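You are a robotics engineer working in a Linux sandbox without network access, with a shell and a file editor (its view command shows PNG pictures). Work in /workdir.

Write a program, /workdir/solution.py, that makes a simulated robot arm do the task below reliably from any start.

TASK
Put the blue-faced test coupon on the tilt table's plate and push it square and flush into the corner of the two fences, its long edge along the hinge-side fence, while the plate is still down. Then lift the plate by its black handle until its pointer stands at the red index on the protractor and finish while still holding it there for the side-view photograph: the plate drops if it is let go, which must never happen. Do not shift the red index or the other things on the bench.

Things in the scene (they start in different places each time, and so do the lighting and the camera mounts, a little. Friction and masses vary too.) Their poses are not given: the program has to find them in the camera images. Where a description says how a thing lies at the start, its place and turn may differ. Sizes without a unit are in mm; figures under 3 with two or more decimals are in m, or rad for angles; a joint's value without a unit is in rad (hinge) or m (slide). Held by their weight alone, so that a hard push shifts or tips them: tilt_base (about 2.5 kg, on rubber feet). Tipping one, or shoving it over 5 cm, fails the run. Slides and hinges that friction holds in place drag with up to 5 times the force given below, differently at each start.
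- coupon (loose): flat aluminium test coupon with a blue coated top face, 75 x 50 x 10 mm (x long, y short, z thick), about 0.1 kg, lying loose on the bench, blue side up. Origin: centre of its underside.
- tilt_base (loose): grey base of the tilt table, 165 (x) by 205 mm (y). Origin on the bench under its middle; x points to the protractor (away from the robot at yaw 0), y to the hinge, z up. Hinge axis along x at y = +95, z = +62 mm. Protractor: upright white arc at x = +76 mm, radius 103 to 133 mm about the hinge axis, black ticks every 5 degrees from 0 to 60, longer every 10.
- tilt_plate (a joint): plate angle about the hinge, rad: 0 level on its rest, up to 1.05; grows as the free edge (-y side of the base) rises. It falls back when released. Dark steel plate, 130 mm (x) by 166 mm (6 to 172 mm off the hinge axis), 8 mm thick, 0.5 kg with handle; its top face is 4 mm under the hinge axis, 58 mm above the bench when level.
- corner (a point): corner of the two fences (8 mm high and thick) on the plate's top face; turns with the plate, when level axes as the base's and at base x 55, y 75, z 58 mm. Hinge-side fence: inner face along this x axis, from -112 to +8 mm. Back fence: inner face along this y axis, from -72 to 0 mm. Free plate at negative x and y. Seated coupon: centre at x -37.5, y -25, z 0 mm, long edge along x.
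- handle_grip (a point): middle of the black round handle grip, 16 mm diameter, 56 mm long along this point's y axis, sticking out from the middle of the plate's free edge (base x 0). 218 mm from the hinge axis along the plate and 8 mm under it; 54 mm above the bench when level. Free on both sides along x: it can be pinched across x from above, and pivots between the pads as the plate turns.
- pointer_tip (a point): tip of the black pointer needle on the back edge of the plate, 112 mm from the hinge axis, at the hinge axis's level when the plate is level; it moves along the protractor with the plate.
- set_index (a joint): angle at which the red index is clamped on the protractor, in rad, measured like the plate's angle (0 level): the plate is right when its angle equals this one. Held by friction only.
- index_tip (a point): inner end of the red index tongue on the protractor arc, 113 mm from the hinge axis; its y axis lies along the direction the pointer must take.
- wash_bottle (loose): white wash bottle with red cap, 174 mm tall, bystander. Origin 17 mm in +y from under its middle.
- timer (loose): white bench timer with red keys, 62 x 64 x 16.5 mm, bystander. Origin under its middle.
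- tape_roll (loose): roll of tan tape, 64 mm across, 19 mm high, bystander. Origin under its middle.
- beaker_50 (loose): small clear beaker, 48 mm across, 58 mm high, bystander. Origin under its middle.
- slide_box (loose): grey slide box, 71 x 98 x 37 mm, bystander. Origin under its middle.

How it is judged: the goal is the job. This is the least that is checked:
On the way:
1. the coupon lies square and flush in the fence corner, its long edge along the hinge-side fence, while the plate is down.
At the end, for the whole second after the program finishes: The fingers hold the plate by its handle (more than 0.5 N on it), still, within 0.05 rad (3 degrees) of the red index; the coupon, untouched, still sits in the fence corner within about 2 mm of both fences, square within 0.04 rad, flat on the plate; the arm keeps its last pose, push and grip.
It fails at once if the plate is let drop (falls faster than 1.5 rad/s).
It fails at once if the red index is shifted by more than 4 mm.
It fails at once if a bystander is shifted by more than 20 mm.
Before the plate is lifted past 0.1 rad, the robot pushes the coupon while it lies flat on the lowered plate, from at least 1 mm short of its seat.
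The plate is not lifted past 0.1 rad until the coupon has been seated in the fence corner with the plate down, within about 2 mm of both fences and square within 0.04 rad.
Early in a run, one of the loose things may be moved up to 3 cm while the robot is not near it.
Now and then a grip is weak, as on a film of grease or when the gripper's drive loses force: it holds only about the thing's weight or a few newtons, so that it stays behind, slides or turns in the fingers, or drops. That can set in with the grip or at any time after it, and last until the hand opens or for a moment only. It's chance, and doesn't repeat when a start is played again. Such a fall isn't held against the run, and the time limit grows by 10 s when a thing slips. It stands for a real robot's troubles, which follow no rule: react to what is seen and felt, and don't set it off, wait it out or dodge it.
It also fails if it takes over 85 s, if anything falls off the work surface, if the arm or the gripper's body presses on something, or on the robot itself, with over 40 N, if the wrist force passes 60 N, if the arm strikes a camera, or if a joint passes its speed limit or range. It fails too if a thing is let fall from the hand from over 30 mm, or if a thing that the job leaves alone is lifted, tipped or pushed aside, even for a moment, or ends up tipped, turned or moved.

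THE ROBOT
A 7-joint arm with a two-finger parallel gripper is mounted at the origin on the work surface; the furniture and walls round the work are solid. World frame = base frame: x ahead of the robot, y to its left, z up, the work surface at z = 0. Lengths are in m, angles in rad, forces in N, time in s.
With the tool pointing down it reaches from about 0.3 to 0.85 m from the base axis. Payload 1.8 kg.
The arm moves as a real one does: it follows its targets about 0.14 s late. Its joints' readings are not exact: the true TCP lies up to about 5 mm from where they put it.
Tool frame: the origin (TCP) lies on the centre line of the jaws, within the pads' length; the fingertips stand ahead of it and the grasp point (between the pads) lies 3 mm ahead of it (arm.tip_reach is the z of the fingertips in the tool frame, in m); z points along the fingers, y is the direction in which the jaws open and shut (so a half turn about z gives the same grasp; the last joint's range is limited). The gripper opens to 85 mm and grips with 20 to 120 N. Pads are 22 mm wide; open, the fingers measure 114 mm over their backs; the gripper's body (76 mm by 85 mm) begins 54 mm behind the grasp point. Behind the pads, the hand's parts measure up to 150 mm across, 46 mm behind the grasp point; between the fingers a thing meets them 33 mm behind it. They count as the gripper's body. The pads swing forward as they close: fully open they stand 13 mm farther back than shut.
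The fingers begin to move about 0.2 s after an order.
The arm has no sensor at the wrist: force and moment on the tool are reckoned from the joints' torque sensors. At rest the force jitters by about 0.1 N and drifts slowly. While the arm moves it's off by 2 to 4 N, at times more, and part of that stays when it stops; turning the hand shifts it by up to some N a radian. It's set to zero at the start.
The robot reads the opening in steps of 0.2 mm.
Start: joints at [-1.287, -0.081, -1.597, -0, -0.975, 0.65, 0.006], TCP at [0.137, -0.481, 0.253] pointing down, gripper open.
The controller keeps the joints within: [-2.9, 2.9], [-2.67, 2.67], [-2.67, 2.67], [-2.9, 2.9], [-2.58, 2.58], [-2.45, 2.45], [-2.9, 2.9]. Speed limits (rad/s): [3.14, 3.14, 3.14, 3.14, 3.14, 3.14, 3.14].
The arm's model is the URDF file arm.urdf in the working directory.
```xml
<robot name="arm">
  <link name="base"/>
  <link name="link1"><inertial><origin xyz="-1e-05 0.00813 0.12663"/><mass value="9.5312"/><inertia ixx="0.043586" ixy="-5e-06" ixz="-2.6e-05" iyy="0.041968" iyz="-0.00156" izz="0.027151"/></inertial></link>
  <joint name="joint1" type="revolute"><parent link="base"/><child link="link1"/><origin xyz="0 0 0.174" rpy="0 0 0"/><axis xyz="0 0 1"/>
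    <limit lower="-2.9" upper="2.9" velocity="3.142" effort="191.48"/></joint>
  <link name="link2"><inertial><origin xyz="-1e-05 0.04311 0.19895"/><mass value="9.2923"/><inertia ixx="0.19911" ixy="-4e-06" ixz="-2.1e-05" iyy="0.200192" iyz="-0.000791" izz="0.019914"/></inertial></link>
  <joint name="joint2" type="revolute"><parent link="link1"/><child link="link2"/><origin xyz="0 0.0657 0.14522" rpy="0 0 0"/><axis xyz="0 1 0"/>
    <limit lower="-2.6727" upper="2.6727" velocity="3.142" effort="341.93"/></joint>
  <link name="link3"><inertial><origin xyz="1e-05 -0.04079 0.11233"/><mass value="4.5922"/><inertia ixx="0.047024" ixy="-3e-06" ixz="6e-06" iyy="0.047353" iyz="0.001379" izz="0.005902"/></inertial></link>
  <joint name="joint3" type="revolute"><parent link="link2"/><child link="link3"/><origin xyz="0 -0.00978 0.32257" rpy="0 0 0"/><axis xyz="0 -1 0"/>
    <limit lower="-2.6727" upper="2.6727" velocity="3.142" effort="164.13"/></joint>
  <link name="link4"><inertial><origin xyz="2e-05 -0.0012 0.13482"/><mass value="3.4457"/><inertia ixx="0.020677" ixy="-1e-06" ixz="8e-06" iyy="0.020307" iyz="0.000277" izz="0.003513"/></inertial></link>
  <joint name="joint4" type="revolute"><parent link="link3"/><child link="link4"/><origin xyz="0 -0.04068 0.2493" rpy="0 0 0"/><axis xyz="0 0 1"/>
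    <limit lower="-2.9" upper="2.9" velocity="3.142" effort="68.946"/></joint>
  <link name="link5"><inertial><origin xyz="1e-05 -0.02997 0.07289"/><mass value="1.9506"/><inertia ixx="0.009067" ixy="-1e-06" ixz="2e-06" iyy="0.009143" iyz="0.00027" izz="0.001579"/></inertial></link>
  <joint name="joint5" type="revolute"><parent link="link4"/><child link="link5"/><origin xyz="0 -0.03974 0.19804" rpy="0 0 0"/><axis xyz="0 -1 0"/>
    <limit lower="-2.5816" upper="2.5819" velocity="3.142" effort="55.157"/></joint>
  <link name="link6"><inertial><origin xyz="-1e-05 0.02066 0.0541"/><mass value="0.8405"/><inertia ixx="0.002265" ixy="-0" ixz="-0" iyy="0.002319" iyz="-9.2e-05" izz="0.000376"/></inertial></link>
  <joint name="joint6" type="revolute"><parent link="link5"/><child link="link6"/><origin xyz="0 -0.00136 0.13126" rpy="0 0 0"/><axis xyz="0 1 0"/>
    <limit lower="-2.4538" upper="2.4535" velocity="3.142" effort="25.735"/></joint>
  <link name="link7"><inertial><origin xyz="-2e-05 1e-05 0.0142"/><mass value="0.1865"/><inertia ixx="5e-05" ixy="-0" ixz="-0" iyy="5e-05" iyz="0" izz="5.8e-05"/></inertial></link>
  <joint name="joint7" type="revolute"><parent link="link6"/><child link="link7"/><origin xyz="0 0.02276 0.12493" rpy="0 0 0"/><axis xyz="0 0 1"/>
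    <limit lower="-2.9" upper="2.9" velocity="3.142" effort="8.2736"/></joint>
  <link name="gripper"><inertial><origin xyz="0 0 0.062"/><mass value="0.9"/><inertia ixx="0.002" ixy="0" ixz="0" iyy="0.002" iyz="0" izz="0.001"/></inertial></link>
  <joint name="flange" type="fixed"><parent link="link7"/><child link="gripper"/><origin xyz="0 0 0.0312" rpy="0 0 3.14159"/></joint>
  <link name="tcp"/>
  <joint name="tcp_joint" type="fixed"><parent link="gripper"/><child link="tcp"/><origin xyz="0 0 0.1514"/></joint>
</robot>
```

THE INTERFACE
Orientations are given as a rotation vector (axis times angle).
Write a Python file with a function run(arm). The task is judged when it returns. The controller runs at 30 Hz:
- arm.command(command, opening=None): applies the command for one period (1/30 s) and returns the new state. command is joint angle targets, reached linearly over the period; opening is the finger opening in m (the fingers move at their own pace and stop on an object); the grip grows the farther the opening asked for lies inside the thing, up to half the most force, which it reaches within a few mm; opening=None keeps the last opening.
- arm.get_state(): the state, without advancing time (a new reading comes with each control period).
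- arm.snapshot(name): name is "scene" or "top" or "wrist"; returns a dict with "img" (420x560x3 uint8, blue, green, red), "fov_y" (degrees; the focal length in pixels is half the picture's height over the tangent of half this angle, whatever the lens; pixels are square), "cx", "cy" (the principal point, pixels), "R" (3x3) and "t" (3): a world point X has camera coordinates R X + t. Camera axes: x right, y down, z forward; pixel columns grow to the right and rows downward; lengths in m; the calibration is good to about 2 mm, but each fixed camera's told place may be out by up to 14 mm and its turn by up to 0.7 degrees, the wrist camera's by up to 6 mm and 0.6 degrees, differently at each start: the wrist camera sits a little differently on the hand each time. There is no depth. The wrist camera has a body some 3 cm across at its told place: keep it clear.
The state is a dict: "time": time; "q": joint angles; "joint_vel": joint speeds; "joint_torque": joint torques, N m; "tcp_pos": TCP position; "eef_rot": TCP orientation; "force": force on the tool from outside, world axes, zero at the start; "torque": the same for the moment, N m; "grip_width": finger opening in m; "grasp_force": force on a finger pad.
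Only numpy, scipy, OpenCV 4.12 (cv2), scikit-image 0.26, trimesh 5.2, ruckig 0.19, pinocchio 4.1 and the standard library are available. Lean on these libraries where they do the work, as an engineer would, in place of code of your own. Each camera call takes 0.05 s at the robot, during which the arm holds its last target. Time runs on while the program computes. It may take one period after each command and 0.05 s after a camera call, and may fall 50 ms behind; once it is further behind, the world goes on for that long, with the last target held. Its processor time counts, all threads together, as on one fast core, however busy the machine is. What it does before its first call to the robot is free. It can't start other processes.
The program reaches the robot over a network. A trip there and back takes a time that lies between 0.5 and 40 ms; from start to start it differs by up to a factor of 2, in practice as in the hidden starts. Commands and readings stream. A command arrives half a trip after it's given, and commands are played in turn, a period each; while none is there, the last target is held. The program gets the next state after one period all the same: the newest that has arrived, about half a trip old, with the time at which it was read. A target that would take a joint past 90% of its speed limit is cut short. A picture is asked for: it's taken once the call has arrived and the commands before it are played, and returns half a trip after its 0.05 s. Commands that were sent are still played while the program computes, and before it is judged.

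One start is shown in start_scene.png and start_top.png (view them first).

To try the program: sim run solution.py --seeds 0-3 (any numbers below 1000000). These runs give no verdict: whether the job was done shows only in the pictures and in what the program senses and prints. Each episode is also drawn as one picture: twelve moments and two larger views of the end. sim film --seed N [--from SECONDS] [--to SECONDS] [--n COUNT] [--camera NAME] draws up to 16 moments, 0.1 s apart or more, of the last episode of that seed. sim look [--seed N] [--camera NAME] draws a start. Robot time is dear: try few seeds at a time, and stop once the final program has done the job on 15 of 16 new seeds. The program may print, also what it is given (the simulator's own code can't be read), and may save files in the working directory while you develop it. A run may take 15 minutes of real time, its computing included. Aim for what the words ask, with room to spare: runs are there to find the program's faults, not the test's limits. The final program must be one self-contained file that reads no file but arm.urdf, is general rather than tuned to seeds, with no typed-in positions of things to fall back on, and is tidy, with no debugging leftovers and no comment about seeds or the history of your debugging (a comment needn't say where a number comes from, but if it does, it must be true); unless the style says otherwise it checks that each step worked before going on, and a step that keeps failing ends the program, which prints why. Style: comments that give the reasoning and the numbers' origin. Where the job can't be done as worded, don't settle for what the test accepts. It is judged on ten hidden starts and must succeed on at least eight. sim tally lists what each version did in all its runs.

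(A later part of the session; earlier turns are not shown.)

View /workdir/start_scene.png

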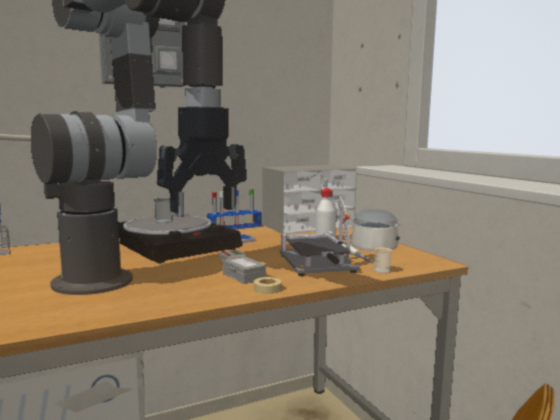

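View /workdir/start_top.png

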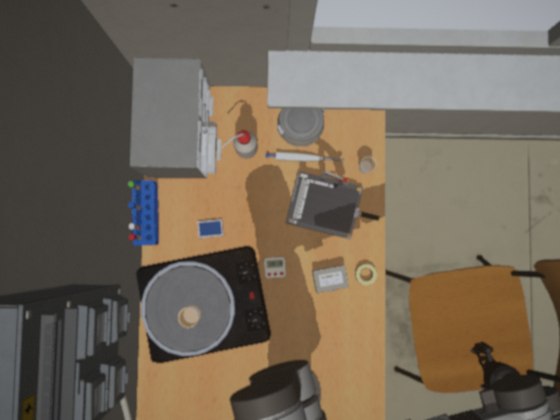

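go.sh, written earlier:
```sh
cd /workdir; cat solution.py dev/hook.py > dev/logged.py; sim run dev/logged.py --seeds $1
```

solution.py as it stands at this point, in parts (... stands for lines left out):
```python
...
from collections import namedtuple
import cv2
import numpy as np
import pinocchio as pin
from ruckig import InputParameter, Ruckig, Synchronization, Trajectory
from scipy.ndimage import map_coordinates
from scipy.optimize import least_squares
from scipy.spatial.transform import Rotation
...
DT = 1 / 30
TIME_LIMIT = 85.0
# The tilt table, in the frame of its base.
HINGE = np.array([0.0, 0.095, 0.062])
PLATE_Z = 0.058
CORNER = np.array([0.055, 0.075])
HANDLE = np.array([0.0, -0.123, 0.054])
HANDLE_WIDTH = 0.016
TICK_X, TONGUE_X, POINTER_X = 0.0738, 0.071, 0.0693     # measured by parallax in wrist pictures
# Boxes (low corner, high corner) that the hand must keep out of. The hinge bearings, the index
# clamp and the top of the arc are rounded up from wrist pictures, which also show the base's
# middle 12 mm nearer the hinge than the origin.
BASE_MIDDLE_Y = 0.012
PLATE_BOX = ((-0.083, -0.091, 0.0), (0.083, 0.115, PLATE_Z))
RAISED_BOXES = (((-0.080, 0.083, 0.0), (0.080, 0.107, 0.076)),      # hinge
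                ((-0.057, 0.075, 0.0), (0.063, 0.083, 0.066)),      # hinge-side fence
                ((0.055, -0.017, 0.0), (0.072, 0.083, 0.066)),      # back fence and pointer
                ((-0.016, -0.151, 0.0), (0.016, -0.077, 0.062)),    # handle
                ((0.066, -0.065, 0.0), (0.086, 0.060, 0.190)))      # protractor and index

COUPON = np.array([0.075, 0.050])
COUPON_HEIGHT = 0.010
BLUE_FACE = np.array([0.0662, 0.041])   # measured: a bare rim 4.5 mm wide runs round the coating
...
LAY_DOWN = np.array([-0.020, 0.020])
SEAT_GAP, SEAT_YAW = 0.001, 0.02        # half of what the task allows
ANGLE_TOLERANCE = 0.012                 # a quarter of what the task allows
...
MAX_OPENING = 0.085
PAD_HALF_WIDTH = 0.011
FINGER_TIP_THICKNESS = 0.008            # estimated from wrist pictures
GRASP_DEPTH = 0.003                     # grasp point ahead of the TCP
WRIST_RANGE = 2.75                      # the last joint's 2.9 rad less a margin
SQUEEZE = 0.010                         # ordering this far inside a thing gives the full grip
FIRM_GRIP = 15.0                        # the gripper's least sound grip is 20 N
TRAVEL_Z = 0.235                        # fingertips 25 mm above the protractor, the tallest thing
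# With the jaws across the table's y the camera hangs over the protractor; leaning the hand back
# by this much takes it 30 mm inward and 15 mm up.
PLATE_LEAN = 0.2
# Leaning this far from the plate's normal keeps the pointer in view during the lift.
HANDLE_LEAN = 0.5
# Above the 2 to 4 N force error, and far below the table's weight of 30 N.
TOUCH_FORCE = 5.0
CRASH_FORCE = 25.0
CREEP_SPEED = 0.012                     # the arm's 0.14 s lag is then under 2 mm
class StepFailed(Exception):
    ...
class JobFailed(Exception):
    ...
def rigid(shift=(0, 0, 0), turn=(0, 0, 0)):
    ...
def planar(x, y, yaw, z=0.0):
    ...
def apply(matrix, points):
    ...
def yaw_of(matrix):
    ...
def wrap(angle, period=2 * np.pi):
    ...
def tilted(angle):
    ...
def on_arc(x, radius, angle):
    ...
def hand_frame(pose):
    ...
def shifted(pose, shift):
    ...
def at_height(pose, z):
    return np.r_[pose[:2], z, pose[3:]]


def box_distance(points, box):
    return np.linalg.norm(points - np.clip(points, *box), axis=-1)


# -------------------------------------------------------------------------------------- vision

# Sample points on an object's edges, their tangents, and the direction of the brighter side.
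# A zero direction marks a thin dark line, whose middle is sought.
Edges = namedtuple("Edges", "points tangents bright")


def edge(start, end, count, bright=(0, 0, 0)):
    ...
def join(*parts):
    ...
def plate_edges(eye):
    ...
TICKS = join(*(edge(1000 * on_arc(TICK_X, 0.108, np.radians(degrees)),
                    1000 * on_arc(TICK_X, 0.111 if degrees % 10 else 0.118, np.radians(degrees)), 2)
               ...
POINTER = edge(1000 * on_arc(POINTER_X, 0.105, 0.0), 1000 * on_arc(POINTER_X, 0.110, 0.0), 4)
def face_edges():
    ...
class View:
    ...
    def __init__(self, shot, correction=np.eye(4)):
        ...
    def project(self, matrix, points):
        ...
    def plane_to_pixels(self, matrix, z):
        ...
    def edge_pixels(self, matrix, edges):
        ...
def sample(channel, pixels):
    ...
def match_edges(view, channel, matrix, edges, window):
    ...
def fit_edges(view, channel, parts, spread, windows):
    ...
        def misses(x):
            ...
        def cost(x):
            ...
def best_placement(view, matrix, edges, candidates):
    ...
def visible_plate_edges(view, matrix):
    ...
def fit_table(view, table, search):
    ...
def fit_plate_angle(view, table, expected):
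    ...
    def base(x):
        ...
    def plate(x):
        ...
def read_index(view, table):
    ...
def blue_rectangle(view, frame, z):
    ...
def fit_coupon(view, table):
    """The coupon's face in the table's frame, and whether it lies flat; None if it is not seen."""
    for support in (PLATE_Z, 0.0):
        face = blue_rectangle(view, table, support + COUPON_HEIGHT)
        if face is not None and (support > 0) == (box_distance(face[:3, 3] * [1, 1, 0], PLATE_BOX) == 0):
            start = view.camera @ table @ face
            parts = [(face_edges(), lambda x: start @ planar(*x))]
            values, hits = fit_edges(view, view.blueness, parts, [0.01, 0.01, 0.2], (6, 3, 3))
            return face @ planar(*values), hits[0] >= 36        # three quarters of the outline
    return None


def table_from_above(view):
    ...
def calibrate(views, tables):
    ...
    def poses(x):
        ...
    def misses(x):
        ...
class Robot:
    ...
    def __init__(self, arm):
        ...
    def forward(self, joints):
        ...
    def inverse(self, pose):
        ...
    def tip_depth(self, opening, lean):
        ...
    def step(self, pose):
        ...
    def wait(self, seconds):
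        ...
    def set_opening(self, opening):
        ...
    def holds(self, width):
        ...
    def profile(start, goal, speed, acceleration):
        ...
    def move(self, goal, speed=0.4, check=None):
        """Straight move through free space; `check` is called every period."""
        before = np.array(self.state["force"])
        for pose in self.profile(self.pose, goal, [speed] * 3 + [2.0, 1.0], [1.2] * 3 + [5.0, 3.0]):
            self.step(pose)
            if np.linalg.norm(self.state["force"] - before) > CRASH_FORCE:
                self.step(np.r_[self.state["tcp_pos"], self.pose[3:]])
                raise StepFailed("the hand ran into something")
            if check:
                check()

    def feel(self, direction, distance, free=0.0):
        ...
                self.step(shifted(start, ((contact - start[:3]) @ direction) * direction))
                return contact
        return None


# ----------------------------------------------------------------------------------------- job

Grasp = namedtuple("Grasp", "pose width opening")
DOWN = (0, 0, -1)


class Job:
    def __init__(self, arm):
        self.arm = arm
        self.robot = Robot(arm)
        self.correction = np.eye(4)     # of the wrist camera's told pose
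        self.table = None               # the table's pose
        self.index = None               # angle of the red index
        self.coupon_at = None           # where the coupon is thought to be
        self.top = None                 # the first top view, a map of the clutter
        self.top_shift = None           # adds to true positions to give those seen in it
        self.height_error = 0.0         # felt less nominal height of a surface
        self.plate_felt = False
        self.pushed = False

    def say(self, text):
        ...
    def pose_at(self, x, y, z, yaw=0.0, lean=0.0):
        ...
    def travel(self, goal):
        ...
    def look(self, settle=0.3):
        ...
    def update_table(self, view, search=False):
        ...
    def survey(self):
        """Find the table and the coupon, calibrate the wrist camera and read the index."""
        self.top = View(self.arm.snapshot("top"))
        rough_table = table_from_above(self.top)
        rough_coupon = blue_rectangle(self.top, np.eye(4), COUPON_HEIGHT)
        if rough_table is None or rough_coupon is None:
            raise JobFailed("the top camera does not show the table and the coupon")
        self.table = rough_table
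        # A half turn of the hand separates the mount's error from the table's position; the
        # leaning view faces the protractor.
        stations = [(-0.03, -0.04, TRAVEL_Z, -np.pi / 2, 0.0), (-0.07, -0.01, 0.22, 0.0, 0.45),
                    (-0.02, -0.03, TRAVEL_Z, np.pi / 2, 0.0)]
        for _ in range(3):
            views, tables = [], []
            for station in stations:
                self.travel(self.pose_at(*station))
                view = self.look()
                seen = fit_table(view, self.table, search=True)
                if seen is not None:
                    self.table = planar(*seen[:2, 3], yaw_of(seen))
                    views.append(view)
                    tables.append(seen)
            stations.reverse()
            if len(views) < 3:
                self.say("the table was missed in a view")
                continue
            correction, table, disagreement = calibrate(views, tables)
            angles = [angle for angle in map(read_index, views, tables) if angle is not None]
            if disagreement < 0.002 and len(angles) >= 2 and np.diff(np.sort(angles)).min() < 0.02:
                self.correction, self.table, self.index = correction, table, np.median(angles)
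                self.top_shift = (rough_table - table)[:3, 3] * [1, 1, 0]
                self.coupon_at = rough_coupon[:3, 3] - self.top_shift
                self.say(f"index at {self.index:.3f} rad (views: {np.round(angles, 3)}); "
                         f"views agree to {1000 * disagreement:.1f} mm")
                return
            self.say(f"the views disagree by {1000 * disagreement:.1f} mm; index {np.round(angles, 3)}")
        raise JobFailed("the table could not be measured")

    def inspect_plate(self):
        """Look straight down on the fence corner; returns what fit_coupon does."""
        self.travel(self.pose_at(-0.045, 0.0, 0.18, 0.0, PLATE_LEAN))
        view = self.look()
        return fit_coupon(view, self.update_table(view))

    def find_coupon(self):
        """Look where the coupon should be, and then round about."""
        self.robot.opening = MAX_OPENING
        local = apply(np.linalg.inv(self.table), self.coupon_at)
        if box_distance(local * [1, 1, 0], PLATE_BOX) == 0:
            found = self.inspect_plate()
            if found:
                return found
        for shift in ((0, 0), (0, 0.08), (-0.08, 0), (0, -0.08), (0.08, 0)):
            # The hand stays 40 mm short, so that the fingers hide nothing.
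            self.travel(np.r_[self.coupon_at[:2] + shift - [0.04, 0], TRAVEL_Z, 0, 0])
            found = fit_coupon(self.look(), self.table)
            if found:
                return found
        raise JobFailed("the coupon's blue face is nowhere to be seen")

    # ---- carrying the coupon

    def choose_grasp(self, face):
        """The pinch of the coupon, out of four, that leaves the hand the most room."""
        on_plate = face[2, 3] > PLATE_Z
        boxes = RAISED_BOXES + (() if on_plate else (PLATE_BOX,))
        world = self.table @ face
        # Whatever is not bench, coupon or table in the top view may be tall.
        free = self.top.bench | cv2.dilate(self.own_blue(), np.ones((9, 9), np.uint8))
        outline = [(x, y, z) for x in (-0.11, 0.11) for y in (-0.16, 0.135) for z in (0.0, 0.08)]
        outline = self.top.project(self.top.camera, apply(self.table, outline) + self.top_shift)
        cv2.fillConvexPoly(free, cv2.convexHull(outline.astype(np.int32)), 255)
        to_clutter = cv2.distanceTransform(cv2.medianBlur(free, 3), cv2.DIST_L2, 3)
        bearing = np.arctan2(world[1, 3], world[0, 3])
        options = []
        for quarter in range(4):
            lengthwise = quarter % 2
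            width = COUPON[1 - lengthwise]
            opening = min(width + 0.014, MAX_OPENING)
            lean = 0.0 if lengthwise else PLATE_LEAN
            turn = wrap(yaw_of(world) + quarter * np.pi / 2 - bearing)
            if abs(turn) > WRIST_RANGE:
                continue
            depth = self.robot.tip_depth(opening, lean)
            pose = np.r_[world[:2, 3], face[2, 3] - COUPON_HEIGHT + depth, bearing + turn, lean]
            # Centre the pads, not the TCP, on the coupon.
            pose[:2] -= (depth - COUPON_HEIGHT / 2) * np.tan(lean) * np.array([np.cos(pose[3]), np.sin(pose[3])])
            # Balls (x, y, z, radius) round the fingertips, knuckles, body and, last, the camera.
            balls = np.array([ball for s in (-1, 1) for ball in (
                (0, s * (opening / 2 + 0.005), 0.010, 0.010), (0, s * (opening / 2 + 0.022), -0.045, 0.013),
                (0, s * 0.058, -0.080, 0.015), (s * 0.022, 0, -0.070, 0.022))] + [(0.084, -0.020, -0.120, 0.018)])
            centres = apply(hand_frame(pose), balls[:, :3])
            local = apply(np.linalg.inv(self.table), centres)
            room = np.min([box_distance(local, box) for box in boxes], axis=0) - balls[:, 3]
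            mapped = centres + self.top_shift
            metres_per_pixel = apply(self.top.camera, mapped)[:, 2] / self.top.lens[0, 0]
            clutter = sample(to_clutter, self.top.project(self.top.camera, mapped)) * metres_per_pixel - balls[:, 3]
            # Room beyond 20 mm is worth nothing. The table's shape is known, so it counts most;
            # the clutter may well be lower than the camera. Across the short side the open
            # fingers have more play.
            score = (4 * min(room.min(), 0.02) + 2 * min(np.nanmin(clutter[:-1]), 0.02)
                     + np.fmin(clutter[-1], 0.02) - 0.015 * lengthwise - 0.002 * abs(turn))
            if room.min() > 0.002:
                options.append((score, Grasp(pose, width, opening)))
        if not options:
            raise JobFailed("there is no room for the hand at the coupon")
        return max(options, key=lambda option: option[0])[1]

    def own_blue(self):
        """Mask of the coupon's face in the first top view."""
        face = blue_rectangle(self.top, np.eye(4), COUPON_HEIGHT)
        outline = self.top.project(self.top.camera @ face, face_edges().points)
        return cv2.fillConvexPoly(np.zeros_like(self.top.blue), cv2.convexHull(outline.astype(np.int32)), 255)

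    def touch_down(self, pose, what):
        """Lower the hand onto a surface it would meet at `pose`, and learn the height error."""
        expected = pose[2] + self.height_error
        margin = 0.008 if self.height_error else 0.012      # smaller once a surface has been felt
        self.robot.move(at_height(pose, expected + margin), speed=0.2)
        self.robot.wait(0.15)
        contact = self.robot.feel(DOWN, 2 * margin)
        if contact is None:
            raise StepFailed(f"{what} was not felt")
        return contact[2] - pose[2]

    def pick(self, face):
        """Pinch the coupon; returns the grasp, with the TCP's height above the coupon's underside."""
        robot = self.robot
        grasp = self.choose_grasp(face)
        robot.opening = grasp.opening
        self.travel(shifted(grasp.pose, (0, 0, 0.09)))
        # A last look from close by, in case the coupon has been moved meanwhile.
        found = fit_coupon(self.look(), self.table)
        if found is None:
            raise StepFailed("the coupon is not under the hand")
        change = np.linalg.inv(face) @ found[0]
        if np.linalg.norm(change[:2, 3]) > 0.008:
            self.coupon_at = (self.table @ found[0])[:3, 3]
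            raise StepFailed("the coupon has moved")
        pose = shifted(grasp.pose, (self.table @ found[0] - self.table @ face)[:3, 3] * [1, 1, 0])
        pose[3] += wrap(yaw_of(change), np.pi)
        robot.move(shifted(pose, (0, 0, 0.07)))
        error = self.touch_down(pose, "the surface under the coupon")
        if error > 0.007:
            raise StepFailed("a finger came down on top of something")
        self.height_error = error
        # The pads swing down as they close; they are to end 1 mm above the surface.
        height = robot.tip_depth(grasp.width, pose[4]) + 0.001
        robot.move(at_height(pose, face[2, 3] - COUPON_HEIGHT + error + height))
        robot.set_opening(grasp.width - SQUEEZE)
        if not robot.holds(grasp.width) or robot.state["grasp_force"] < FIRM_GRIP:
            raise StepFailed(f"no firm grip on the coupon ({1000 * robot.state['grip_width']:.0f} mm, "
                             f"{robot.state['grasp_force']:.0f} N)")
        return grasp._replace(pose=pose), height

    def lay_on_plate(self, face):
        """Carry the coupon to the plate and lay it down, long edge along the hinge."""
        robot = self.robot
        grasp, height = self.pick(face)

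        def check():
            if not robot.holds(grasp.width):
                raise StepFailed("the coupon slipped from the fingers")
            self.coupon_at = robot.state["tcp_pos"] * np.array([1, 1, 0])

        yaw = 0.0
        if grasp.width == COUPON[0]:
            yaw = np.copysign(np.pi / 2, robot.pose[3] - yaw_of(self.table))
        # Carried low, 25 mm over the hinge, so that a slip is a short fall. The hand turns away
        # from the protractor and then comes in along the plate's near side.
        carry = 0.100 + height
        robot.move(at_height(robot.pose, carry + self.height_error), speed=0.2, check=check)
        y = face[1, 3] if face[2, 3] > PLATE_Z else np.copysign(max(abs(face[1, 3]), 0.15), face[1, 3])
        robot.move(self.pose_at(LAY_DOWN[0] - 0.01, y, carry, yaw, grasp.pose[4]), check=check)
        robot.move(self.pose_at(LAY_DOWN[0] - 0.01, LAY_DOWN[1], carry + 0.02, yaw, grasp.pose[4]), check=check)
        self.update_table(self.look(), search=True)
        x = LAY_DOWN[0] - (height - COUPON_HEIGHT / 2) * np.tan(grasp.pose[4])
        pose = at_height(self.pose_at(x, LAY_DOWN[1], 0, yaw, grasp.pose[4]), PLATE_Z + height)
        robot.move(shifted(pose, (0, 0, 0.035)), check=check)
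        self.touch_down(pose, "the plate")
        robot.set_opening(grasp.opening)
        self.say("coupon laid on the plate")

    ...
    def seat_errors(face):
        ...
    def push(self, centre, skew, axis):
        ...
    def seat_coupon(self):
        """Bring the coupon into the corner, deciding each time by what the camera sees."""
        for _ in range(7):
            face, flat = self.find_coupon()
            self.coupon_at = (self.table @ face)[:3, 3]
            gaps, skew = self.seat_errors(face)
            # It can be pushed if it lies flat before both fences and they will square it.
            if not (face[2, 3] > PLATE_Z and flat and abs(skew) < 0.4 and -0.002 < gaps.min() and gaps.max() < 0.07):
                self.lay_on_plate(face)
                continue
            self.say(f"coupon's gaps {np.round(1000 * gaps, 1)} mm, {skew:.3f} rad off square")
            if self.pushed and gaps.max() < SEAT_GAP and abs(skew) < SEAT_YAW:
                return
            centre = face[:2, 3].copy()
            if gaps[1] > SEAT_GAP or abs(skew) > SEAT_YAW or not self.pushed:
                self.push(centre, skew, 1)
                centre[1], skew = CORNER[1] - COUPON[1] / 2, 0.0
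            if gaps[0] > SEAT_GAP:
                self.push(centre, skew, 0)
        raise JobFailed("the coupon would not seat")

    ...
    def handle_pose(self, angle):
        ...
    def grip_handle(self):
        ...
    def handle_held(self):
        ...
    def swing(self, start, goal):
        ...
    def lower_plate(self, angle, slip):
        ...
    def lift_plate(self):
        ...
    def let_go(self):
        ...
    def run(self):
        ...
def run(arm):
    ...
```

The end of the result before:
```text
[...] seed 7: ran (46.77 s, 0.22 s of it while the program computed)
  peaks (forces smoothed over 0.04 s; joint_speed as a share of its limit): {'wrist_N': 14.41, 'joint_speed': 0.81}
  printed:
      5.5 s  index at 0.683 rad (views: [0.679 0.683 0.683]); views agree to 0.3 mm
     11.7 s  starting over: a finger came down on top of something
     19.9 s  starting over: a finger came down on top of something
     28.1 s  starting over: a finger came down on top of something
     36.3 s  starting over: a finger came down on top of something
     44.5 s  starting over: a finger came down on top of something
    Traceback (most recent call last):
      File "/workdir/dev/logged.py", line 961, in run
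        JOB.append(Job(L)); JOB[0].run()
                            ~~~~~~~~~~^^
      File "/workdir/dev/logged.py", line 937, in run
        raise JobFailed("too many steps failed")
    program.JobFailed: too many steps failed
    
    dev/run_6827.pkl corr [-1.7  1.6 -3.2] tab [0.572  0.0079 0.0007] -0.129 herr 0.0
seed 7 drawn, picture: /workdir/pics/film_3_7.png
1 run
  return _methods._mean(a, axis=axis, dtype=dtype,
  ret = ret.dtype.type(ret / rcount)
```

```bash
cd /workdir; cat > dev/lg.py <<'E'
import sys; sys.path.insert(0,'.')
from solution import *
import pickle
d=pickle.load(open('dev/run_%s.pkl'%sys.argv[1],'rb')); t0,t1=map(float,sys.argv[2:4]); k=int(sys.argv[4]) if len(sys.argv)>4 else 1
m=pin.buildModelFromUrdf('arm.urdf'); D=m.createData(); f=m.getFrameId('tcp')
np.set_printoptions(suppress=True)
for q,o,s in [l for l in d['log'] if t0<=l[2]['time']<=t1][::k]:
    pin.framesForwardKinematics(m,D,q); p=D.oMf[f].translation
    print('%.2f'%s['time'],np.round(p*1e3,1),np.round((s['tcp_pos']-p)*1e3,1),np.round(s['force'],1),round(s['grip_width']*1e3,1),round(s['grasp_force'],1))
E
cat > dev/sh.py <<'E'
import pickle,sys,cv2,numpy as np
d=pickle.load(open('dev/run_%s.pkl'%sys.argv[1],'rb')); S=d['shots']
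I=[int(i) for i in sys.argv[2].split(',')] if len(sys.argv)>2 else range(len(S))
ims=[cv2.putText(S[i]['img'].copy(),'%d %.1f'%(i,S[i]['time']),(5,20),0,.7,(0,0,255),2) for i in I]
n=4 if len(ims)>9 else 3
while len(ims)%n: ims.append(ims[0]*0)
cv2.imwrite('m.png',np.vstack([np.hstack(ims[i:i+n]) for i in range(0,len(ims),n)]))
E
python dev/lg.py 6827 9.8 12.2; python dev/sh.py 6827 1,2,3,4,5,6; wc -l solution.py
```

View /workdir/m.png

```text
9.81 [498.2 177.5  99. ] [1.4 0.6 2. ] [-5.7 -3.2  1.1] 85.0 0.0
9.84 [498.2 177.5  99. ] [1.1 0.5 1.8] [-5.4 -3.4  1.1] 85.0 0.0
9.94 [498.3 177.5  98.9] [0.8 0.3 1.3] [-5.1 -2.9  1.3] 85.0 0.0
9.97 [498.3 177.5  98.5] [0.7 0.2 1.6] [-5.1 -2.9  1.1] 85.0 0.0
10.01 [498.3 177.4  97.4] [0.6 0.2 2.5] [-4.8 -2.5  1.4] 85.0 0.0
10.04 [498.3 177.4  95.3] [0.4 0.2 4.4] [-4.6 -2.6  1.4] 85.0 0.0
10.07 [498.4 177.3  92.5] [0.3 0.3 6.9] [-5.1 -2.8  1.6] 85.0 0.0
10.11 [498.5 177.2  89.3] [0.5 0.5 9.6] [-5.8 -2.3  1.4] 85.0 0.0
10.14 [498.6 177.1  86. ] [ 0.7  0.7 11.8] [-5.5 -2.   0.9] 85.0 0.0
10.18 [498.7 177.   83.1] [ 1.   0.8 13.2] [-5.2 -2.9 -0.1] 85.0 0.0
10.21 [498.8 176.9  80.9] [ 1.   0.8 13.1] [-5.3 -3.1 -0.4] 85.0 0.0
10.24 [498.8 176.9  79.6] [ 0.8  0.7 11.4] [-4.4 -2.1 -0.3] 85.0 0.0
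10.28 [498.8 176.9  79.1] [0.2 0.4 8.6] [-4.3 -2.4  0.2] 85.0 0.0
10.31 [498.8 176.9  79. ] [-0.5 -0.   5.5] [-5.  -3.   0.4] 85.0 0.0
10.34 [498.8 176.9  79. ] [-1.2 -0.4  2.7] [-4.7 -3.5 -1.2] 85.0 0.0
10.38 [498.8 176.9  78.9] [-1.7 -0.7  0.8] [-5.7 -3.1 -0.8] 85.0 0.0
10.41 [498.8 176.9  78.5] [-1.8 -0.7  0.1] [-5.9 -2.6 -0.6] 85.0 0.0
10.44 [498.8 176.9  77.4] [-1.5 -0.7  0.9] [-5.9 -2.2 -0.3] 85.0 0.0
10.47 [498.8 176.9  75.2] [-0.9 -0.4  3.2] [-5.6 -1.6 -0.1] 85.0 0.0
10.51 [498.8 176.9  71.7] [-0.1 -0.2  7. ] [-5.2 -1.7  0.3] 85.0 0.0
10.54 [498.8 176.9  66.9] [ 0.7  0.1 11.7] [-5.5 -1.8  0.2] 85.0 0.0
10.57 [498.8 176.9  61.2] [ 1.4  0.4 16.8] [-5.6 -2.2  0.6] 85.0 0.0
10.61 [498.8 176.9  54.8] [ 2.1  0.6 21.6] [-4.3 -2.7  1.8] 85.0 0.0
10.64 [498.8 176.9  48.2] [ 2.5  0.8 25.3] [-4.7 -2.5  1.7] 85.0 0.0
10.68 [498.8 176.9  41.7] [ 2.6  0.8 27.7] [-3.7 -2.   2.3] 85.0 0.0
10.71 [498.8 176.9  35.6] [ 2.3  0.7 28.4] [-5.3 -3.6  0.6] 85.0 0.0
10.74 [498.8 176.9  30.4] [ 1.6  0.5 27.5] [-6.  -3.1 -0. ] 85.0 0.0
10.78 [498.8 176.9  26.2] [ 0.9  0.2 25.1] [-4.6 -3.3  1.3] 85.0 0.0
10.81 [498.8 176.9  23.5] [ 0.3 -0.  21.4] [-5.3 -2.5  0.3] 85.0 0.0
10.84 [498.8 176.9  21.9] [-0.4 -0.2 16.8] [-5.3 -2.3 -0. ] 85.0 0.0
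10.88 [498.8 176.9  21.2] [-1.  -0.5 12. ] [-4.5 -2.9 -0.2] 85.0 0.0
10.91 [498.8 176.9  21. ] [-1.7 -0.7  7.5] [-4.3 -2.3 -0.6] 85.0 0.0
10.94 [498.8 176.9  21. ] [-2.2 -0.9  3.9] [-4.6 -1.9  0.1] 85.0 0.0
10.97 [498.8 176.9  21. ] [-1.5 -0.8  2.4] [-4.4 -1.5  1.5] 85.0 1.0
11.01 [498.8 176.9  21. ] [ 0.1 -0.2  2. ] [-2.  -1.1 -0.2] 85.0 0.0
11.04 [498.8 176.9  21. ] [ 0.3 -0.   1.4] [-2.9 -1.5  7.1] 85.0 1.2
11.07 [498.8 176.9  21. ] [0.6 0.1 1.3] [-3.8 -1.4  1.8] 85.0 0.5
11.11 [498.8 176.9  20.6] [0.8 0.1 1.6] [-3.7 -2.   2.3] 85.0 0.5
11.14 [498.8 176.9  20.2] [0.9 0.1 2. ] [-3.4 -1.9  2.2] 85.0 0.5
11.18 [498.8 176.9  19.8] [0.9 0.2 2.4] [-3.6 -2.1  2.7] 85.0 0.5
11.21 [498.8 176.9  19.4] [1.  0.2 2.7] [-3.8 -2.   2.6] 85.0 0.5
11.24 [498.8 176.9  19. ] [1.2 0.2 3. ] [-3.4 -2.1  4. ] 85.0 0.7
11.28 [498.8 176.9  18.6] [1.5 0.3 3.2] [-3.  -2.3  4.7] 85.0 0.9
11.31 [498.8 176.9  18.2] [1.7 0.4 3.4] [-2.7 -2.6  6.1] 85.0 1.1
11.34 [498.8 176.9  17.8] [2.  0.5 3.6] [-2.  -3.1  5.9] 85.0 1.4
11.38 [498.8 176.9  17.4] [2.3 0.6 3.8] [-1.3 -3.1  7.9] 85.0 1.8
11.41 [498.8 176.9  17. ] [2.5 0.6 4. ] [-1.9 -4.1  7. ] 85.0 1.7
11.44 [498.8 176.9  16.6] [2.9 0.8 4.1] [-0.2 -3.4  8.6] 85.0 1.8
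11.47 [498.8 176.9  16.2] [3.1 0.9 4.3] [-0.5 -3.5  8.7] 85.0 1.9
11.51 [498.8 176.9  15.8] [3.4 0.9 4.5] [ 0.4 -3.2  8.3] 85.0 2.0
11.54 [498.8 176.9  15.4] [3.6 1.  4.7] [ 0.5 -3.7  9.6] 85.0 2.2
11.57 [498.8 176.9  15. ] [3.8 1.1 4.9] [ 0.5 -4.1 10. ] 85.0 2.4
11.61 [498.8 176.9  14.6] [4.  1.2 5.1] [ 0.4 -4.4 11.3] 85.0 2.7
11.64 [498.8 176.9  14.2] [4.2 1.2 5.3] [ 0.8 -4.  12.5] 85.0 3.0
11.68 [498.8 176.9  13.8] [4.4 1.3 5.4] [ 0.9 -3.9 12.5] 85.0 4.0
11.71 [498.8 176.9  13.4] [4.6 1.4 5.6] [ 0.6 -3.6 13.4] 85.0 4.4
11.74 [498.8 176.9  19. ] [ 4.7  1.4 -0.2] [ 0.2 -3.9 14.3] 85.0 4.5
11.78 [498.8 176.9  19. ] [ 4.9  1.5 -0.4] [-1.3 -3.6  8.3] 85.0 2.9
11.81 [498.8 176.9  19. ] [ 5.4  1.7 -1.1] [ 3.5 -2.1  8.1] 85.0 2.5
11.84 [498.8 176.9  19. ] [ 5.4  1.7 -1.2] [ 2.1 -1.7  3.9] 85.0 2.3
11.88 [498.8 176.9  19. ] [ 5.4  1.6 -1. ] [ 1.5 -1.9  2.3] 85.0 2.1
11.91 [498.8 176.9  19. ] [ 5.4  1.7 -1.1] [ 1.9 -2.1  3.2] 85.0 2.1
11.94 [498.8 176.9  19. ] [ 5.4  1.7 -1.1] [ 2.2 -1.8  3.1] 85.0 2.3
11.97 [498.8 176.9  19. ] [ 5.4  1.7 -1.1] [ 2.6 -1.4  2.5] 85.0 2.3
12.01 [498.8 176.9  19. ] [ 5.4  1.7 -1.1] [ 3.  -2.   2.8] 85.0 2.3
12.04 [498.8 176.9  19. ] [ 5.4  1.7 -1.1] [ 3.2 -1.7  2.6] 85.0 2.4
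12.07 [498.8 176.9  19. ] [ 5.4  1.7 -1.1] [ 3.  -1.7  3. ] 85.0 2.4
12.11 [498.8 176.9  19. ] [ 5.4  1.7 -1.1] [ 3.3 -1.8  2.9] 85.0 2.4
12.14 [498.8 176.9  19. ] [ 5.4  1.7 -1.1] [ 3.3 -1.8  2.7] 85.0 2.4
12.18 [498.8 176.9  19. ] [ 5.4  1.7 -1.1] [ 3.2 -1.9  2.8] 85.0 2.4
944 solution.py
```

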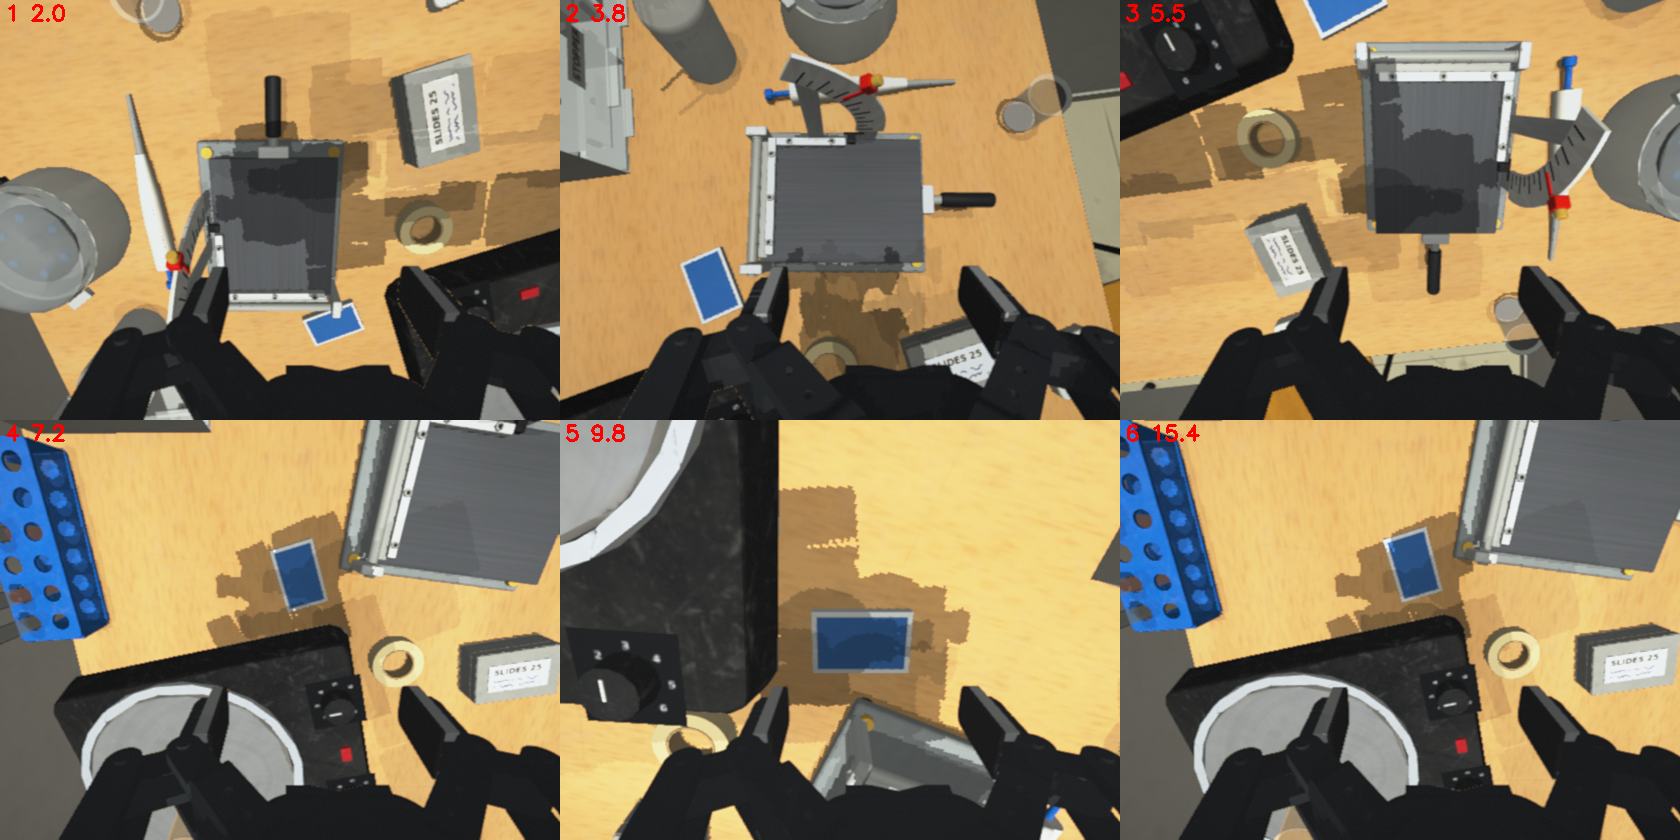

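```bash
cd /workdir; python - <<'E'
s=open('solution.py').read()
def rep(a,b,n=1):
    global s
    assert s.count(a)>=1,a
    s=s.replace(a,b)
def between(a,b,new):
    global s
    i=s.index(a); j=s.index(b,i); s=s[:i]+new+s[j:]
rep('''        self.top = None                 # the first top view, a map of the clutter
        self.top_shift = None           # adds to true positions to give those seen in it
''','')
rep('''        self.top = View(self.arm.snapshot("top"))
        rough_table = table_from_above(self.top)
        rough_coupon = blue_rectangle(self.top, np.eye(4), COUPON_HEIGHT)''','''        top = View(self.arm.snapshot("top"))
        rough_table = table_from_above(top)
        rough_coupon = blue_rectangle(top, np.eye(4), COUPON_HEIGHT)''')
rep('''                self.top_shift = (rough_table - table)[:3, 3] * [1, 1, 0]
                self.coupon_at = rough_coupon[:3, 3] - self.top_shift
''','''                # The top camera is as far out for the coupon as it was for the table.
                self.coupon_at = (rough_coupon + table - rough_table)[:3, 3]
''')
rep("[speed] * 3 + [2.0, 1.0]","[speed] * 3 + [1.8, 1.0]")
between("    def inspect_plate(self):","    def touch_down(",'''    def find_coupon(self):
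        """Look where the coupon should be, then round about.

        Returns its face in the table's frame, whether it lies flat, and the picture.
        """
        self.robot.opening = MAX_OPENING
        if over_plate(apply(np.linalg.inv(self.table), self.coupon_at)):
            # Straight down on the fence corner, and measured against the fences in this picture.
            self.travel(self.pose_at(-0.045, 0.0, 0.18, 0.0, PLATE_LEAN))
            view = self.look()
            found = fit_coupon(view, self.update_table(view))
            if found:
                return *found, view
        for shift in ((0, 0), (0, -0.10), (-0.10, 0), (0.08, 0), (0, 0.08)):
            # The camera is over the spot and the fingers are on the table's side of the picture.
            self.travel(np.r_[self.coupon_at[:2] + shift + [0.02, -0.06], TRAVEL_Z, np.pi / 2, 0.2])
            view = self.look()
            found = fit_coupon(view, self.table)
            if found:
                return *found, view
        raise JobFailed("the coupon's blue face is nowhere to be seen")

    # ---- carrying the coupon

    def clearance(self, view, face):
        """A function giving the room round balls (x, y, z, radius) fixed to a hand at some pose.

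        On the plate the table's own shape is all there is to avoid. On the bench, whatever the
        picture shows that is neither bench nor coupon is taken to be tall.
        """
        free = view.bench.copy()
        corners = [(x, y, z) for x in (-0.040, 0.040) for y in (-0.028, 0.028) for z in (0, -COUPON_HEIGHT)]
        outline = view.project(view.camera @ self.table @ face, corners)
        cv2.fillConvexPoly(free, cv2.convexHull(np.rint(outline).astype(np.int32)), 255)
        to_clutter = cv2.distanceTransform(cv2.medianBlur(free, 5), cv2.DIST_L2, 5)

        def room(pose, balls):
            centres = apply(hand_frame(pose), balls[:, :3])
            local = apply(np.linalg.inv(self.table), centres)
            distance = np.min([box_distance(local, box) for box in RAISED_BOXES], axis=0)
            if not over_plate(face[:3, 3]):
                metres_per_pixel = apply(view.camera, centres)[:, 2] / view.lens[0, 0]
                seen = sample(to_clutter, view.project(view.camera, centres)) * metres_per_pixel
                distance = np.fmin(distance, seen)
            return (distance - balls[:, 3]).min()

        return room

    def choose_grasp(self, face, room):
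        """The pinch of the coupon, out of four, that leaves the hand the most room."""
        world = self.table @ face
        bearing = np.arctan2(world[1, 3], world[0, 3])
        options = []
        for quarter in range(4):
            turn = wrap(yaw_of(world) + quarter * np.pi / 2 - bearing)
            if abs(turn) > WRIST_RANGE:
                continue
            width, lean = (COUPON[0], 0.0) if quarter % 2 else (COUPON[1], PLATE_LEAN)
            opening = min(width + 0.012, MAX_OPENING)
            depth = self.robot.tip_depth(opening, lean)
            pose = np.r_[world[:2, 3], face[2, 3] - COUPON_HEIGHT + depth, bearing + turn, lean]
            # Centre the pads, not the TCP, on the coupon.
            pose[:2] -= (depth - COUPON_HEIGHT / 2) * np.tan(lean) * np.array([np.cos(pose[3]), np.sin(pose[3])])
            low = room(pose, finger_balls(opening))
            # Room beyond 20 mm is worth nothing. The high parts count less, as they pass over
            # most of the clutter. Other things being equal, the wrist turns as little as it can.
            score = 4 * min(low, 0.02) + min(room(pose, HIGH_BALLS), 0.02) - 0.003 * abs(turn)
            options.append((low >= LEAST_ROOM, score, Grasp(pose, width, opening, low)))
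        return max(options, key=lambda option: option[:2])[2]

    def make_room(self, face, room):
        """Slide a hemmed-in coupon, with the shut fingers on top of it, to where it can be pinched."""
        robot = self.robot
        shifts = [radius * np.array([np.cos(way), np.sin(way), 0])
                  for radius in (0.02, 0.035, 0.05) for way in np.arange(12) * np.pi / 6]
        shift = max(shifts, key=lambda shift: min(self.choose_grasp(rigid(shift) @ face, room).room, 0.02)
                    - 0.1 * np.linalg.norm(shift))
        start = (self.table @ face)[:3, 3]
        bearing = np.arctan2(start[1], start[0])
        pose = max((np.r_[start[:2], face[2, 3] + robot.tip_depth(0, 0), bearing + turn, 0]
                    for turn in np.linspace(-1.5, 1.5, 7)), key=lambda pose: room(pose, HIGH_BALLS))
        robot.opening = 0.016
        self.travel(shifted(pose, (0, 0, 0.06)))
        self.touch_down(pose, "the coupon")
        shift = self.table[:3, :3] @ shift * [1, 1, 0]
        robot.move(shifted(robot.pose, (0, 0, -0.001)))     # a few newtons more, to keep hold
        robot.move(shifted(robot.pose, shift), speed=0.04)
        robot.wait(0.2)
        self.coupon_at = start + shift
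        self.say(f"coupon slid {1000 * np.linalg.norm(shift):.0f} mm to make room for the hand")

''')
rep('''    def pick(self, face):
        """Pinch the coupon; returns the grasp, with the TCP's height above the coupon's underside."""
        robot = self.robot
        grasp = self.choose_grasp(face)
''','''    def pick(self, face, grasp):
        """Pinch the coupon; returns the TCP's height above the coupon's underside."""
        robot = self.robot
''')
rep("        return grasp._replace(pose=pose), height\n","        return height\n")
rep('''    def lay_on_plate(self, face):''','''    def lay_on_plate(self, face, grasp):''')
rep("grasp, height = self.pick(face)","height = self.pick(face, grasp)")
rep('''"pose width opening")''','''"pose width opening room")''')
rep('''        robot.move(self.pose_at(LAY_DOWN[0] - 0.01, y, carry, yaw, grasp.pose[4]), check=check)
        robot.move(self.pose_at(LAY_DOWN[0] - 0.01, LAY_DOWN[1], carry + 0.02, yaw, grasp.pose[4]), check=check)''','''        robot.move(self.pose_at(-0.045, y, carry, yaw, grasp.pose[4]), check=check)
        robot.move(self.pose_at(-0.045, LAY_DOWN[1], carry + 0.02, yaw, grasp.pose[4]), check=check)''')
rep("face, flat = self.find_coupon()","face, flat, view = self.find_coupon()")
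rep('''                self.lay_on_plate(face)
''','''                room = self.clearance(view, face)
                grasp = self.choose_grasp(face, room)
                if grasp.room < LEAST_ROOM:
                    self.make_room(face, room)
                else:
                    self.lay_on_plate(face, grasp)
''')
rep("(support > 0) == (box_distance(face[:3, 3] * [1, 1, 0], PLATE_BOX) == 0)","(support > 0) == over_plate(face[:3, 3])")
rep('''        self.robot.wait(0.15)
        contact = self.robot.feel(DOWN''','''        self.robot.wait(0.25)
        contact = self.robot.feel(DOWN''')
rep('''PLATE_BOX = ((-0.083, -0.091, 0.0), (0.083, 0.115, PLATE_Z))
''','')
rep('''# Boxes (low corner, high corner) that the hand must keep out of. The hinge bearings, the index
# clamp and the top of the arc are rounded up from wrist pictures, which also show the base's
# middle 12 mm nearer the hinge than the origin.
BASE_MIDDLE_Y = 0.012
''','''BASE_MIDDLE_Y = 0.012       # pictures show the base's middle this much nearer the hinge than its origin
# Boxes (low corner, high corner) that the hand must keep out of. The hinge bearings, the index
# clamp and the top of the arc are rounded up from wrist pictures.
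''')
rep('''# -------------------------------------------------------------------------------------- vision''','''def over_plate(point):
    """Whether a point in the table's frame is above the plate or its hinge."""
    return abs(point[0]) < 0.075 and -0.085 < point[1] < 0.105


def finger_balls(opening):
    """Balls (x, y, z, radius) in the TCP frame round the parts of the hand that come low.

    They are the fingertips, the knuckles (150 mm across when fully open) and the body's rim.
    """
    side = opening / 2
    return np.array([(sx * x, sy * y, z, radius) for sx in (-1, 1) for sy in (-1, 1) for x, y, z, radius in (
        (0.006, side + 0.004, 0.008, 0.006), (0.007, side + 0.025, -0.042, 0.008), (0.028, 0.015, -0.061, 0.010))])


# -------------------------------------------------------------------------------------- vision''')
rep('''TRAVEL_Z = 0.235 ''','''# Balls (x, y, z, radius) in the TCP frame round the fingers' upper links and the wrist camera.
HIGH_BALLS = np.array([(0, 0.060, -0.080, 0.012), (0, -0.060, -0.080, 0.012), (0.084, -0.020, -0.120, 0.018)])
LEAST_ROOM = 0.005                      # to spare round the hand when it pinches the coupon
TRAVEL_Z = 0.235 ''')
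open('solution.py','w').write(s)
E
bash dev/go.sh 7
```

```text
seed 7: ran (58.22 s, 0.12 s of it while the program computed)
  peaks (forces smoothed over 0.04 s; joint_speed as a share of its limit): {'wrist_N': 21.84, 'joint_speed': 0.9}
  printed:
      5.5 s  index at 0.683 rad (views: [0.679 0.683 0.683]); views agree to 0.3 mm
     12.5 s  coupon slid 50 mm to make room for the hand
     12.9 s  starting over: the hand ran into something
     26.9 s  coupon laid on the plate
     30.0 s  coupon's gaps [40.6 30.9] mm, 0.012 rad off square
     35.1 s  pushed along y, stopped -5.1 mm from the expected place
     39.2 s  pushed along x, stopped +1.6 mm from the expected place
     41.4 s  coupon's gaps [-0.4  1.5] mm, -0.002 rad off square
     44.0 s  pushed along y, stopped -4.9 mm from the expected place
     46.2 s  coupon's gaps [-0.2  0.4] mm, -0.003 rad off square
     52.2 s  hand at 0.070 rad, plate at 0.053 rad
     53.8 s  hand at 0.370 rad, plate at 0.348 rad
     55.5 s  hand at 0.670 rad, plate at 0.651 rad
     56.4 s  hand at 0.701 rad, plate at 0.682 rad
     56.8 s  hand at 0.701 rad, plate at 0.682 rad
     56.8 s  holding the plate at the index
    dev/run_6825.pkl corr [-1.6  1.6 -3.2] tab [0.5705 0.0054 0.0007] -0.125 herr 2.0
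seed 7 drawn, picture: /workdir/pics/film_4_7.png
1 run
```

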